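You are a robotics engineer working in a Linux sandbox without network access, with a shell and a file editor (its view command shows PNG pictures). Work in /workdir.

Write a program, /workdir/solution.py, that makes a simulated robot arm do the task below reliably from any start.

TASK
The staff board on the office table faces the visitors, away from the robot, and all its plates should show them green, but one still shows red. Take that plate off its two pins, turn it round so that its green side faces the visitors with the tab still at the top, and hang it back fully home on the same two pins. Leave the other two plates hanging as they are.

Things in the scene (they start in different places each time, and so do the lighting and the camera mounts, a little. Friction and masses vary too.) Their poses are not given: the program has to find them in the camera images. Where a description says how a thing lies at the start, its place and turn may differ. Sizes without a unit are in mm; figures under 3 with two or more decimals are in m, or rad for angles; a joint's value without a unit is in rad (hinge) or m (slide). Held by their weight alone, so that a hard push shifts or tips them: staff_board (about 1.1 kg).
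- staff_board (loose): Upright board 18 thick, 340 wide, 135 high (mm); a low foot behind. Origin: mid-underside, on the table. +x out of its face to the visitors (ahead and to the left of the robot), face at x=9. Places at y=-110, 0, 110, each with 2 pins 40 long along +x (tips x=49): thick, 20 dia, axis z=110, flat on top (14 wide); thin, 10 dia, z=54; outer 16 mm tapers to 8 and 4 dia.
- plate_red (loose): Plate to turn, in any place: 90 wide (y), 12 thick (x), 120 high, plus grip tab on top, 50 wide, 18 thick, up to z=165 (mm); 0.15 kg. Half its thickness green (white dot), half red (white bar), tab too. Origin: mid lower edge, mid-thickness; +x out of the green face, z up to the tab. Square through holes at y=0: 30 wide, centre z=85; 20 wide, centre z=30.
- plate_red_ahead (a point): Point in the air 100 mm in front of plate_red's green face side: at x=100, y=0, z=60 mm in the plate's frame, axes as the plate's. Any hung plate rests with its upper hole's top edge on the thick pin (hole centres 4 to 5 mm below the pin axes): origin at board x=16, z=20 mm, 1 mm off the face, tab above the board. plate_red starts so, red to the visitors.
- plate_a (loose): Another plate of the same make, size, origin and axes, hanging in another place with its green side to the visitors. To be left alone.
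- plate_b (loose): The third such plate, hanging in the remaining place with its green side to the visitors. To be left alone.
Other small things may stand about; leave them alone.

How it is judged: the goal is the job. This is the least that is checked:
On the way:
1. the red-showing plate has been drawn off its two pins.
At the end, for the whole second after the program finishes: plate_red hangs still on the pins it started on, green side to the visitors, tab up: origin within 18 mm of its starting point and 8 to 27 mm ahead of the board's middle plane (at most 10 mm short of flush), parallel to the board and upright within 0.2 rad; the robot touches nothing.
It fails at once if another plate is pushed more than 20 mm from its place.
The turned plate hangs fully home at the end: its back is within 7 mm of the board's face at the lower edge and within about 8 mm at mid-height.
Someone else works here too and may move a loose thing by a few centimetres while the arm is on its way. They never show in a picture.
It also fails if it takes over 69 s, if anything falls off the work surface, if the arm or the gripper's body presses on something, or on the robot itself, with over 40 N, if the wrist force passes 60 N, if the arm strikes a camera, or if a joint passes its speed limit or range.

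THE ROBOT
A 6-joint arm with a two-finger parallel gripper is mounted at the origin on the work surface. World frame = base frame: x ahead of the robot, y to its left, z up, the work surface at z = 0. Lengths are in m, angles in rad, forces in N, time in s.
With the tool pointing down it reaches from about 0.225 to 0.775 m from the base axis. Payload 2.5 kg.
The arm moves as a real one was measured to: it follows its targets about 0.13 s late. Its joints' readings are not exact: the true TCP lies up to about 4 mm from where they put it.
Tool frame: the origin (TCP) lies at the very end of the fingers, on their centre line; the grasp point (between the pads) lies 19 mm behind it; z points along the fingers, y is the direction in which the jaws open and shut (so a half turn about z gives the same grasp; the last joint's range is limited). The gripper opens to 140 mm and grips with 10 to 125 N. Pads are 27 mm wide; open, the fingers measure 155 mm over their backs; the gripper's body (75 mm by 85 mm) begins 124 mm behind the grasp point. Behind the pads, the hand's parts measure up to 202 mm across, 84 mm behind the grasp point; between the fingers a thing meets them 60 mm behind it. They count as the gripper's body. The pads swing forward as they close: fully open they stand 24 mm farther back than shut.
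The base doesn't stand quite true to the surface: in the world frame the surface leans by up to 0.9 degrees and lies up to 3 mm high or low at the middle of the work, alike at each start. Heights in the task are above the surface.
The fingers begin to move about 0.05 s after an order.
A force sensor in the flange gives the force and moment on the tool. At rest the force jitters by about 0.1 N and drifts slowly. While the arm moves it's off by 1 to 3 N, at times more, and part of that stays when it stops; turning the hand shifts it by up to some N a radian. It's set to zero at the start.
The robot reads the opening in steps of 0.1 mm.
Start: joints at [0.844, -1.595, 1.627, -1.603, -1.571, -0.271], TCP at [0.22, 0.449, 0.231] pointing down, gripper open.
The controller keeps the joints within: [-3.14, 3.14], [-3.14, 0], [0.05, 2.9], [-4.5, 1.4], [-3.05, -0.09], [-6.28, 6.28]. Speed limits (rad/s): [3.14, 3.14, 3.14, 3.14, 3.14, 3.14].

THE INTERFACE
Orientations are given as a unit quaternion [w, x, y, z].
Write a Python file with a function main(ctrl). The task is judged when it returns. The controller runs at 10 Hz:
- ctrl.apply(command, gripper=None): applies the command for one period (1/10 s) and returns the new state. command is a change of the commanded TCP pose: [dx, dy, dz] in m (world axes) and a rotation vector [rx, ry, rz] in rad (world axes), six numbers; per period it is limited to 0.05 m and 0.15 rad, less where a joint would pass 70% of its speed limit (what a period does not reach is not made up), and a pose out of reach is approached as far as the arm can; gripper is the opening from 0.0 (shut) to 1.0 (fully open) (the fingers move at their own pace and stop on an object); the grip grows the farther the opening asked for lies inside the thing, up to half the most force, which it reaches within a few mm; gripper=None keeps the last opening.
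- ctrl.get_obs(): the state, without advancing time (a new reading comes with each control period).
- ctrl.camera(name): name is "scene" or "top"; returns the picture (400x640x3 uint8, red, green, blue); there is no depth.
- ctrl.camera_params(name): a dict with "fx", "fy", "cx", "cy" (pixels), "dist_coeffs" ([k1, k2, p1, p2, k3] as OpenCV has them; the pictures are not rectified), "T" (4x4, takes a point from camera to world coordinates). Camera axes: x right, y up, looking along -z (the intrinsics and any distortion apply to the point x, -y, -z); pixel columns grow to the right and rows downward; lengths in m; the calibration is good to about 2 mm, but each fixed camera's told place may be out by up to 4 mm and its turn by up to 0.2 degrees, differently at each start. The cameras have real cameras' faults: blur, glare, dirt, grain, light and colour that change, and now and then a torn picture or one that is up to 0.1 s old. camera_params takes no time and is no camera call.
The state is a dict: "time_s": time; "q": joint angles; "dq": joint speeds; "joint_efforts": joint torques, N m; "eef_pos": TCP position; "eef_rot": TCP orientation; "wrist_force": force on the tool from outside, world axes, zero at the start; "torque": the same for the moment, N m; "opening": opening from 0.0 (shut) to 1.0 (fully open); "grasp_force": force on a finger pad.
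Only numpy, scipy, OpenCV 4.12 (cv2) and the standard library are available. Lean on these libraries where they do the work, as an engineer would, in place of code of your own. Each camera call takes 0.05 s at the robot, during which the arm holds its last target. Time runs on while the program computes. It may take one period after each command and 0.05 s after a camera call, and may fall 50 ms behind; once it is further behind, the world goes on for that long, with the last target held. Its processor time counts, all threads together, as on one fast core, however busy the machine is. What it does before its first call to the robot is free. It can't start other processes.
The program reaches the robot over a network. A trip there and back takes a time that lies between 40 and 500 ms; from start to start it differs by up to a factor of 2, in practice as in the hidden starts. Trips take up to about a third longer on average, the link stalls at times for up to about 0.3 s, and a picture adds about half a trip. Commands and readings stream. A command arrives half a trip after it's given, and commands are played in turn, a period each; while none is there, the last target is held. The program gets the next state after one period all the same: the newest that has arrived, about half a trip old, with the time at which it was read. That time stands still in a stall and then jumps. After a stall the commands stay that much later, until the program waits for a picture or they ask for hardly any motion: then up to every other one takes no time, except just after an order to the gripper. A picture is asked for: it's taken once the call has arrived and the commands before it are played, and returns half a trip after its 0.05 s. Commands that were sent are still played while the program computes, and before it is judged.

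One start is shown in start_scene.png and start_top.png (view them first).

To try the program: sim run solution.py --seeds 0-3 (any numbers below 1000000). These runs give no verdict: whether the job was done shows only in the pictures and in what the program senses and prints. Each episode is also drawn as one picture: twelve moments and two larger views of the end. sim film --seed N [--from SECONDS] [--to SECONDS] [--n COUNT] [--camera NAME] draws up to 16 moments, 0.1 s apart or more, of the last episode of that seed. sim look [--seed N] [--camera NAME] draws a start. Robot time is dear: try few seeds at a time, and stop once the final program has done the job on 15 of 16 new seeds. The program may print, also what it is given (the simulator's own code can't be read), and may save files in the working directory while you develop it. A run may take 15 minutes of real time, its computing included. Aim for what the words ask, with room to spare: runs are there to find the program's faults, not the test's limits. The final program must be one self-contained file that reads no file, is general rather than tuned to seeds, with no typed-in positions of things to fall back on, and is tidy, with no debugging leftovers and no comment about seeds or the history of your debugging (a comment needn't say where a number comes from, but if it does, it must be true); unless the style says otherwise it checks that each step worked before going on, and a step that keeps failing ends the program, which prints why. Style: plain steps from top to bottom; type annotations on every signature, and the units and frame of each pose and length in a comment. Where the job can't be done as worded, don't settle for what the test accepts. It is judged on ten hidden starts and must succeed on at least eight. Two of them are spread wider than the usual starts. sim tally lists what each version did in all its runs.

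View /workdir/start_scene.png

View /workdir/start_top.png

```bash
cd /workdir; ls -la; sim --help; sim run --help; sim look --help; sim film --help; nproc; python3 -c "import numpy, scipy, cv2; print(numpy.__version__, scipy.__version__, cv2.__version__)"
```

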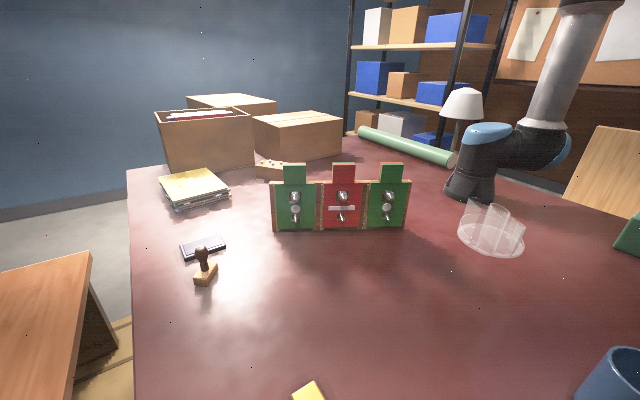

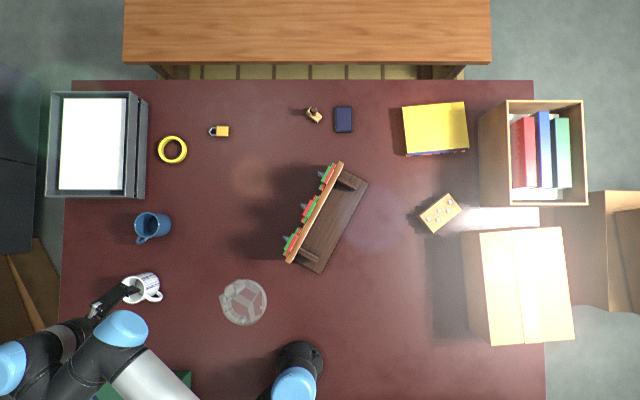

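```text
total 764
drwxr-xr-x  3 agent agent   4096 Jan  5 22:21 .
drwxr-xr-x 23 root  root    4096 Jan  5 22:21 ..
drwxr-xr-x  2 agent agent   4096 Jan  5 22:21 pics
-rw-r--r--  1 agent agent 382392 Jan  1  1970 start_scene.png
-rw-r--r--  1 agent agent 381484 Jan  1  1970 start_top.png
usage: sim [-h] {run,look,film,tally} ...

positional arguments:
  {run,look,film,tally}

options:
  -h, --help            show this help message and exit
usage: sim run [-h] [--seeds SEEDS] [--film] program

positional arguments:
  program

options:
  -h, --help     show this help message and exit
  --seeds SEEDS
  --film
usage: sim look [-h] [--seed SEED] [--camera CAMERA]

options:
  -h, --help       show this help message and exit
  --seed SEED
  --camera CAMERA
usage: sim film [-h] [--seed SEED] [--from START] [--to STOP] [--n N]
                [--camera CAMERA]

options:
  -h, --help       show this help message and exit
  --seed SEED
  --from START
  --to STOP
  --n N
  --camera CAMERA
4
2.3.5 1.16.1 4.12.0
```

```bash
cd /workdir; for s in 0 1 2; do sim look --seed $s; done; sim look --seed 3 --camera top; ls -la pics; sim tally
```

```text
picture: /workdir/pics/look_1.png
picture: /workdir/pics/look_2.png
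picture: /workdir/pics/look_3.png
picture: /workdir/pics/look_4.png
total 1548
drwxr-xr-x 2 agent agent   4096 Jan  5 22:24 .
drwxr-xr-x 3 agent agent   4096 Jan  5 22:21 ..
-rw-r--r-- 1 agent agent 555655 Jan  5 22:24 look_1.png
-rw-r--r-- 1 agent agent 309201 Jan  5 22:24 look_2.png
-rw-r--r-- 1 agent agent 248905 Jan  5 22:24 look_3.png
-rw-r--r-- 1 agent agent 456111 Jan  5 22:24 look_4.png
no runs yet
```

View /workdir/pics/look_1.png

View /workdir/pics/look_2.png

View /workdir/pics/look_3.png

View /workdir/pics/look_4.png

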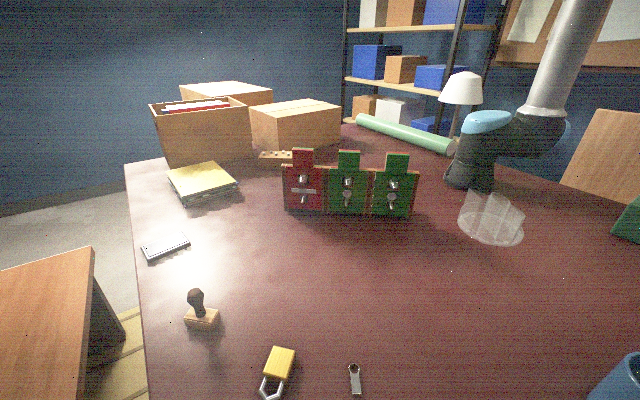

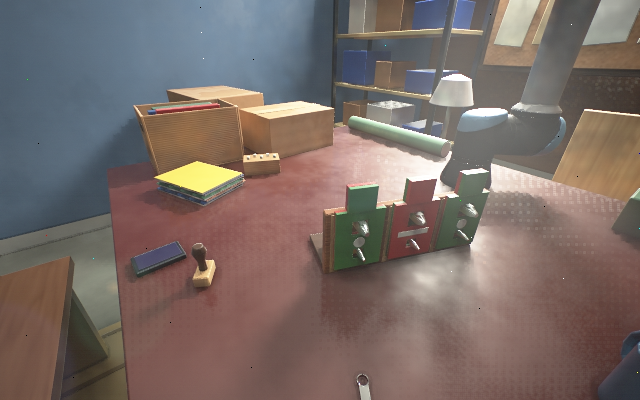

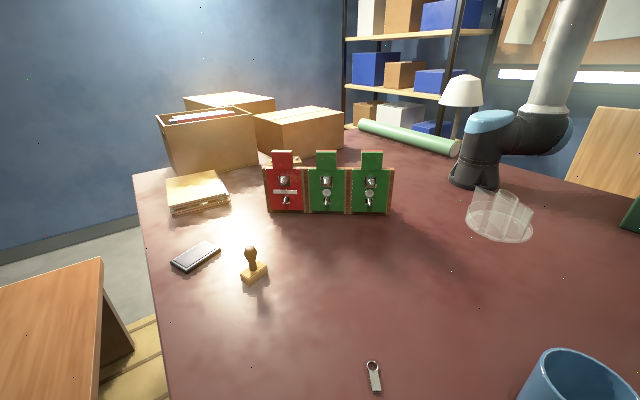

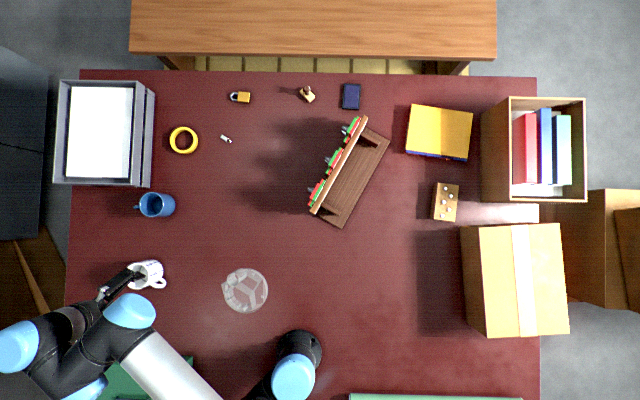

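```bash
cd /workdir; mkdir -p dev data; cat > dev/grab.py <<'E'
import numpy as np, pickle, os, time
def main(ctrl):
    d={'obs':ctrl.get_obs()}
    for n in ('scene','top'):
        d[n+'_p']=ctrl.camera_params(n)
        d[n]=[ctrl.camera(n) for _ in range(2)]
    o=ctrl.apply([0]*6)
    k=len(os.listdir('/workdir/data'))
    name='/workdir/data/g_%d.pkl'%int(abs(np.array(d['top_p']['T'])[0,3])*1e7)
    pickle.dump(d,open(name,'wb'))
    print(name,o['time_s'])
    if k==0: print(d['obs'],d['scene_p'],d['top_p'])
E
time sim run dev/grab.py --seeds 0-11; ls data; sim tally
```

```text
seed 0: ran (2.27 s)
  peaks (forces smoothed over 0.04 s; joint_speed as a share of its limit): {'wrist_N': 0.03, 'joint_speed': 0.0}
  printed:
    /workdir/data/g_4572213.pkl 0.8667
seed 1: ran (2.17 s)
  peaks (forces smoothed over 0.04 s; joint_speed as a share of its limit): {'wrist_N': 0.03, 'joint_speed': 0.0}
  printed:
    /workdir/data/g_4423646.pkl 0.775
    {'time_s': 0.0, 'q': array([ 0.843708, -1.594488,  1.627212, -1.603524, -1.570788, -0.271284]), 'dq': array([-0.00108784,  0.00081436, -0.00349772,  0.00010347,  0.00371156,
            0.00301445]), 'joint_efforts': array([ -0.147527  , -22.29105949, -23.66283333,  -2.70170227,
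             0.04136783,   0.06240229]), 'eef_pos': array([0.22008486, 0.44897309, 0.23118958]), 'eef_rot': array([-4.51254149e-06,  8.48582544e-01,  5.29063008e-01,  5.86478057e-07]), 'wrist_force': array([0., 0., 0.]), 'torque': array([0.01088445, 0.00725588, 0.00410138]), 'grasp_force': 0.0, 'opening': 0.9999428571428571} {'fx': 274.59259259259255, 'fy': 274.59259259259255, 'cx': 319.5, 'cy': 199.5, 'dist_coeffs': array([-0.0091,  0.0116,  0.    ,  0.    ,  0.    ]), 'T': array([[-0.81220864, -0.27013092,  0.51705551,  0.86618369],
           [ 0.58322367, -0.39565471,  0.70944168,  0.38625699],
           [ 0.01293332,  0.87777368,  0.47890092,  0.37319659],
           [ 0.        ,  0.        ,  0.        ,  1.        ]])} {'fx': 366.35, 'fy': 366.46, 'cx': 321.98, 'cy': 193.03, 'dist_coeffs': array([-0.0326 ,  0.03686, -0.00016, -0.00024, -0.01284]), 'T': array([[-2.01972241e-02,  9.96034025e-01, -8.66504113e-02,
             4.42364620e-01],
           [-9.99794357e-01, -2.02790445e-02, -6.40232728e-05,
            -8.42203954e-02],
           [-1.82095690e-03,  8.66312992e-02,  9.96238778e-01,
             1.23625013e+00],
           [ 0.00000000e+00,  0.00000000e+00,  0.00000000e+00,
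             1.00000000e+00]])}
seed 2: ran (2.68 s)
  peaks (forces smoothed over 0.04 s; joint_speed as a share of its limit): {'wrist_N': 0.03, 'joint_speed': 0.0}
  printed:
    /workdir/data/g_4520642.pkl 1.2083
seed 3: ran (2.23 s)
  peaks (forces smoothed over 0.04 s; joint_speed as a share of its limit): {'wrist_N': 0.03, 'joint_speed': 0.0}
  printed:
    /workdir/data/g_4653365.pkl 0.8333
seed 4: ran (2.3 s)
  peaks (forces smoothed over 0.04 s; joint_speed as a share of its limit): {'wrist_N': 0.03, 'joint_speed': 0.0}
  printed:
    /workdir/data/g_4430434.pkl 0.9
seed 5: ran (2.33 s)
  peaks (forces smoothed over 0.04 s; joint_speed as a share of its limit): {'wrist_N': 0.03, 'joint_speed': 0.0}
  printed:
    /workdir/data/g_4512122.pkl 0.925
seed 6: ran (2.59 s)
  peaks (forces smoothed over 0.04 s; joint_speed as a share of its limit): {'wrist_N': 0.03, 'joint_speed': 0.0}
  printed:
    /workdir/data/g_4792699.pkl 1.125
seed 7: ran (2.18 s)
  peaks (forces smoothed over 0.04 s; joint_speed as a share of its limit): {'wrist_N': 0.03, 'joint_speed': 0.0}
  printed:
    /workdir/data/g_4395361.pkl 0.7833
seed 8: ran (2.48 s)
  peaks (forces smoothed over 0.04 s; joint_speed as a share of its limit): {'wrist_N': 0.03, 'joint_speed': 0.0}
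  printed:
    /workdir/data/g_4732774.pkl 1.05
seed 9: ran (2.51 s)
  peaks (forces smoothed over 0.04 s; joint_speed as a share of its limit): {'wrist_N': 0.03, 'joint_speed': 0.0}
  printed:
    /workdir/data/g_4504543.pkl 1.075
seed 10: ran (2.52 s)
  peaks (forces smoothed over 0.04 s; joint_speed as a share of its limit): {'wrist_N': 0.03, 'joint_speed': 0.0}
  printed:
    /workdir/data/g_4780565.pkl 0.9083
seed 11: ran (2.33 s)
  peaks (forces smoothed over 0.04 s; joint_speed as a share of its limit): {'wrist_N': 0.03, 'joint_speed': 0.0}
  printed:
    /workdir/data/g_4494535.pkl 0.9167
seed 0 drawn, picture: /workdir/pics/film_12_0.png
seed 1 drawn, picture: /workdir/pics/film_12_1.png
seed 2 drawn, picture: /workdir/pics/film_12_2.png
seed 3 drawn, picture: /workdir/pics/film_12_3.png
seed 4 drawn, picture: /workdir/pics/film_12_4.png
seed 5 drawn, picture: /workdir/pics/film_12_5.png
seed 6 drawn, picture: /workdir/pics/film_12_6.png
seed 7 drawn, picture: /workdir/pics/film_12_7.png
seed 8 drawn, picture: /workdir/pics/film_12_8.png
seed 9 drawn, picture: /workdir/pics/film_12_9.png
seed 10 drawn, picture: /workdir/pics/film_12_10.png
seed 11 drawn, picture: /workdir/pics/film_12_11.png
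12 run
g_4395361.pkl
g_4423646.pkl
g_4430434.pkl
g_4494535.pkl
g_4504543.pkl
g_4512122.pkl
g_4520642.pkl
g_4572213.pkl
g_4653365.pkl
g_4732774.pkl
g_4780565.pkl
g_4792699.pkl
version 1, dev/grab.py: 12 runs, on seeds 0-11; peak wrist force 0 N, highest fall 0 mm
The program as it stands hasn't run.

real	0m26.796s
user	0m0.029s
sys	0m0.007s
```

```bash
cd /workdir/data; i=0; for n in 4572213 4423646 4520642 4653365 4430434 4512122 4792699 4395361 4732774 4504543 4780565 4494535; do mv g_$n.pkl s$i.pkl; i=$((i+1)); done; cd ..
cat > dev/m.py <<'E'
import pickle,cv2,numpy as np
D=[pickle.load(open(f'data/s{i}.pkl','rb')) for i in range(12)]
for n,(x0,x1,y0,y1) in (('scene',(230,530,120,300)),('top',(180,440,90,340))):
    t=[cv2.resize(d[n][0][y0:y1,x0:x1,::-1],None,fx=2,fy=2,interpolation=cv2.INTER_CUBIC) for d in D]
    c=3 if n=='scene' else 4
    cv2.imwrite(f'dev/{n}.png',np.vstack([np.hstack(t[i:i+c]) for i in range(0,12,c)]))
for d in D: print(d['scene_p']['T'][:3,3].round(3),d['top_p']['T'][:3,3].round(3))
a=cv2.resize(D[2]['scene'][0][135:230,250:410,::-1],None,fx=8,fy=8,interpolation=cv2.INTER_CUBIC)
b=cv2.resize(D[3]['top'][0][105:235,270:430,::-1],None,fx=8,fy=8,interpolation=cv2.INTER_CUBIC)
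cv2.imwrite('dev/z.png',np.vstack([a,b]))
E
python3 dev/m.py
```

View /workdir/dev/scene.png

View /workdir/dev/top.png

View /workdir/dev/z.png

```text
[0.865 0.408 0.41 ] [ 0.457 -0.094  1.213]
[0.866 0.386 0.373] [ 0.442 -0.084  1.236]
[0.884 0.413 0.397] [ 0.452 -0.066  1.239]
[0.883 0.397 0.398] [ 0.465 -0.083  1.24 ]
[0.881 0.423 0.396] [ 0.443 -0.097  1.24 ]
[0.87  0.395 0.396] [ 0.451 -0.072  1.228]
[0.866 0.401 0.402] [ 0.479 -0.098  1.228]
[0.859 0.389 0.372] [ 0.44  -0.093  1.22 ]
[0.896 0.406 0.371] [ 0.473 -0.074  1.23 ]
[0.873 0.414 0.383] [ 0.45  -0.085  1.24 ]
[0.868 0.411 0.394] [ 0.478 -0.092  1.246]
[0.86  0.424 0.396] [ 0.449 -0.092  1.246]
```

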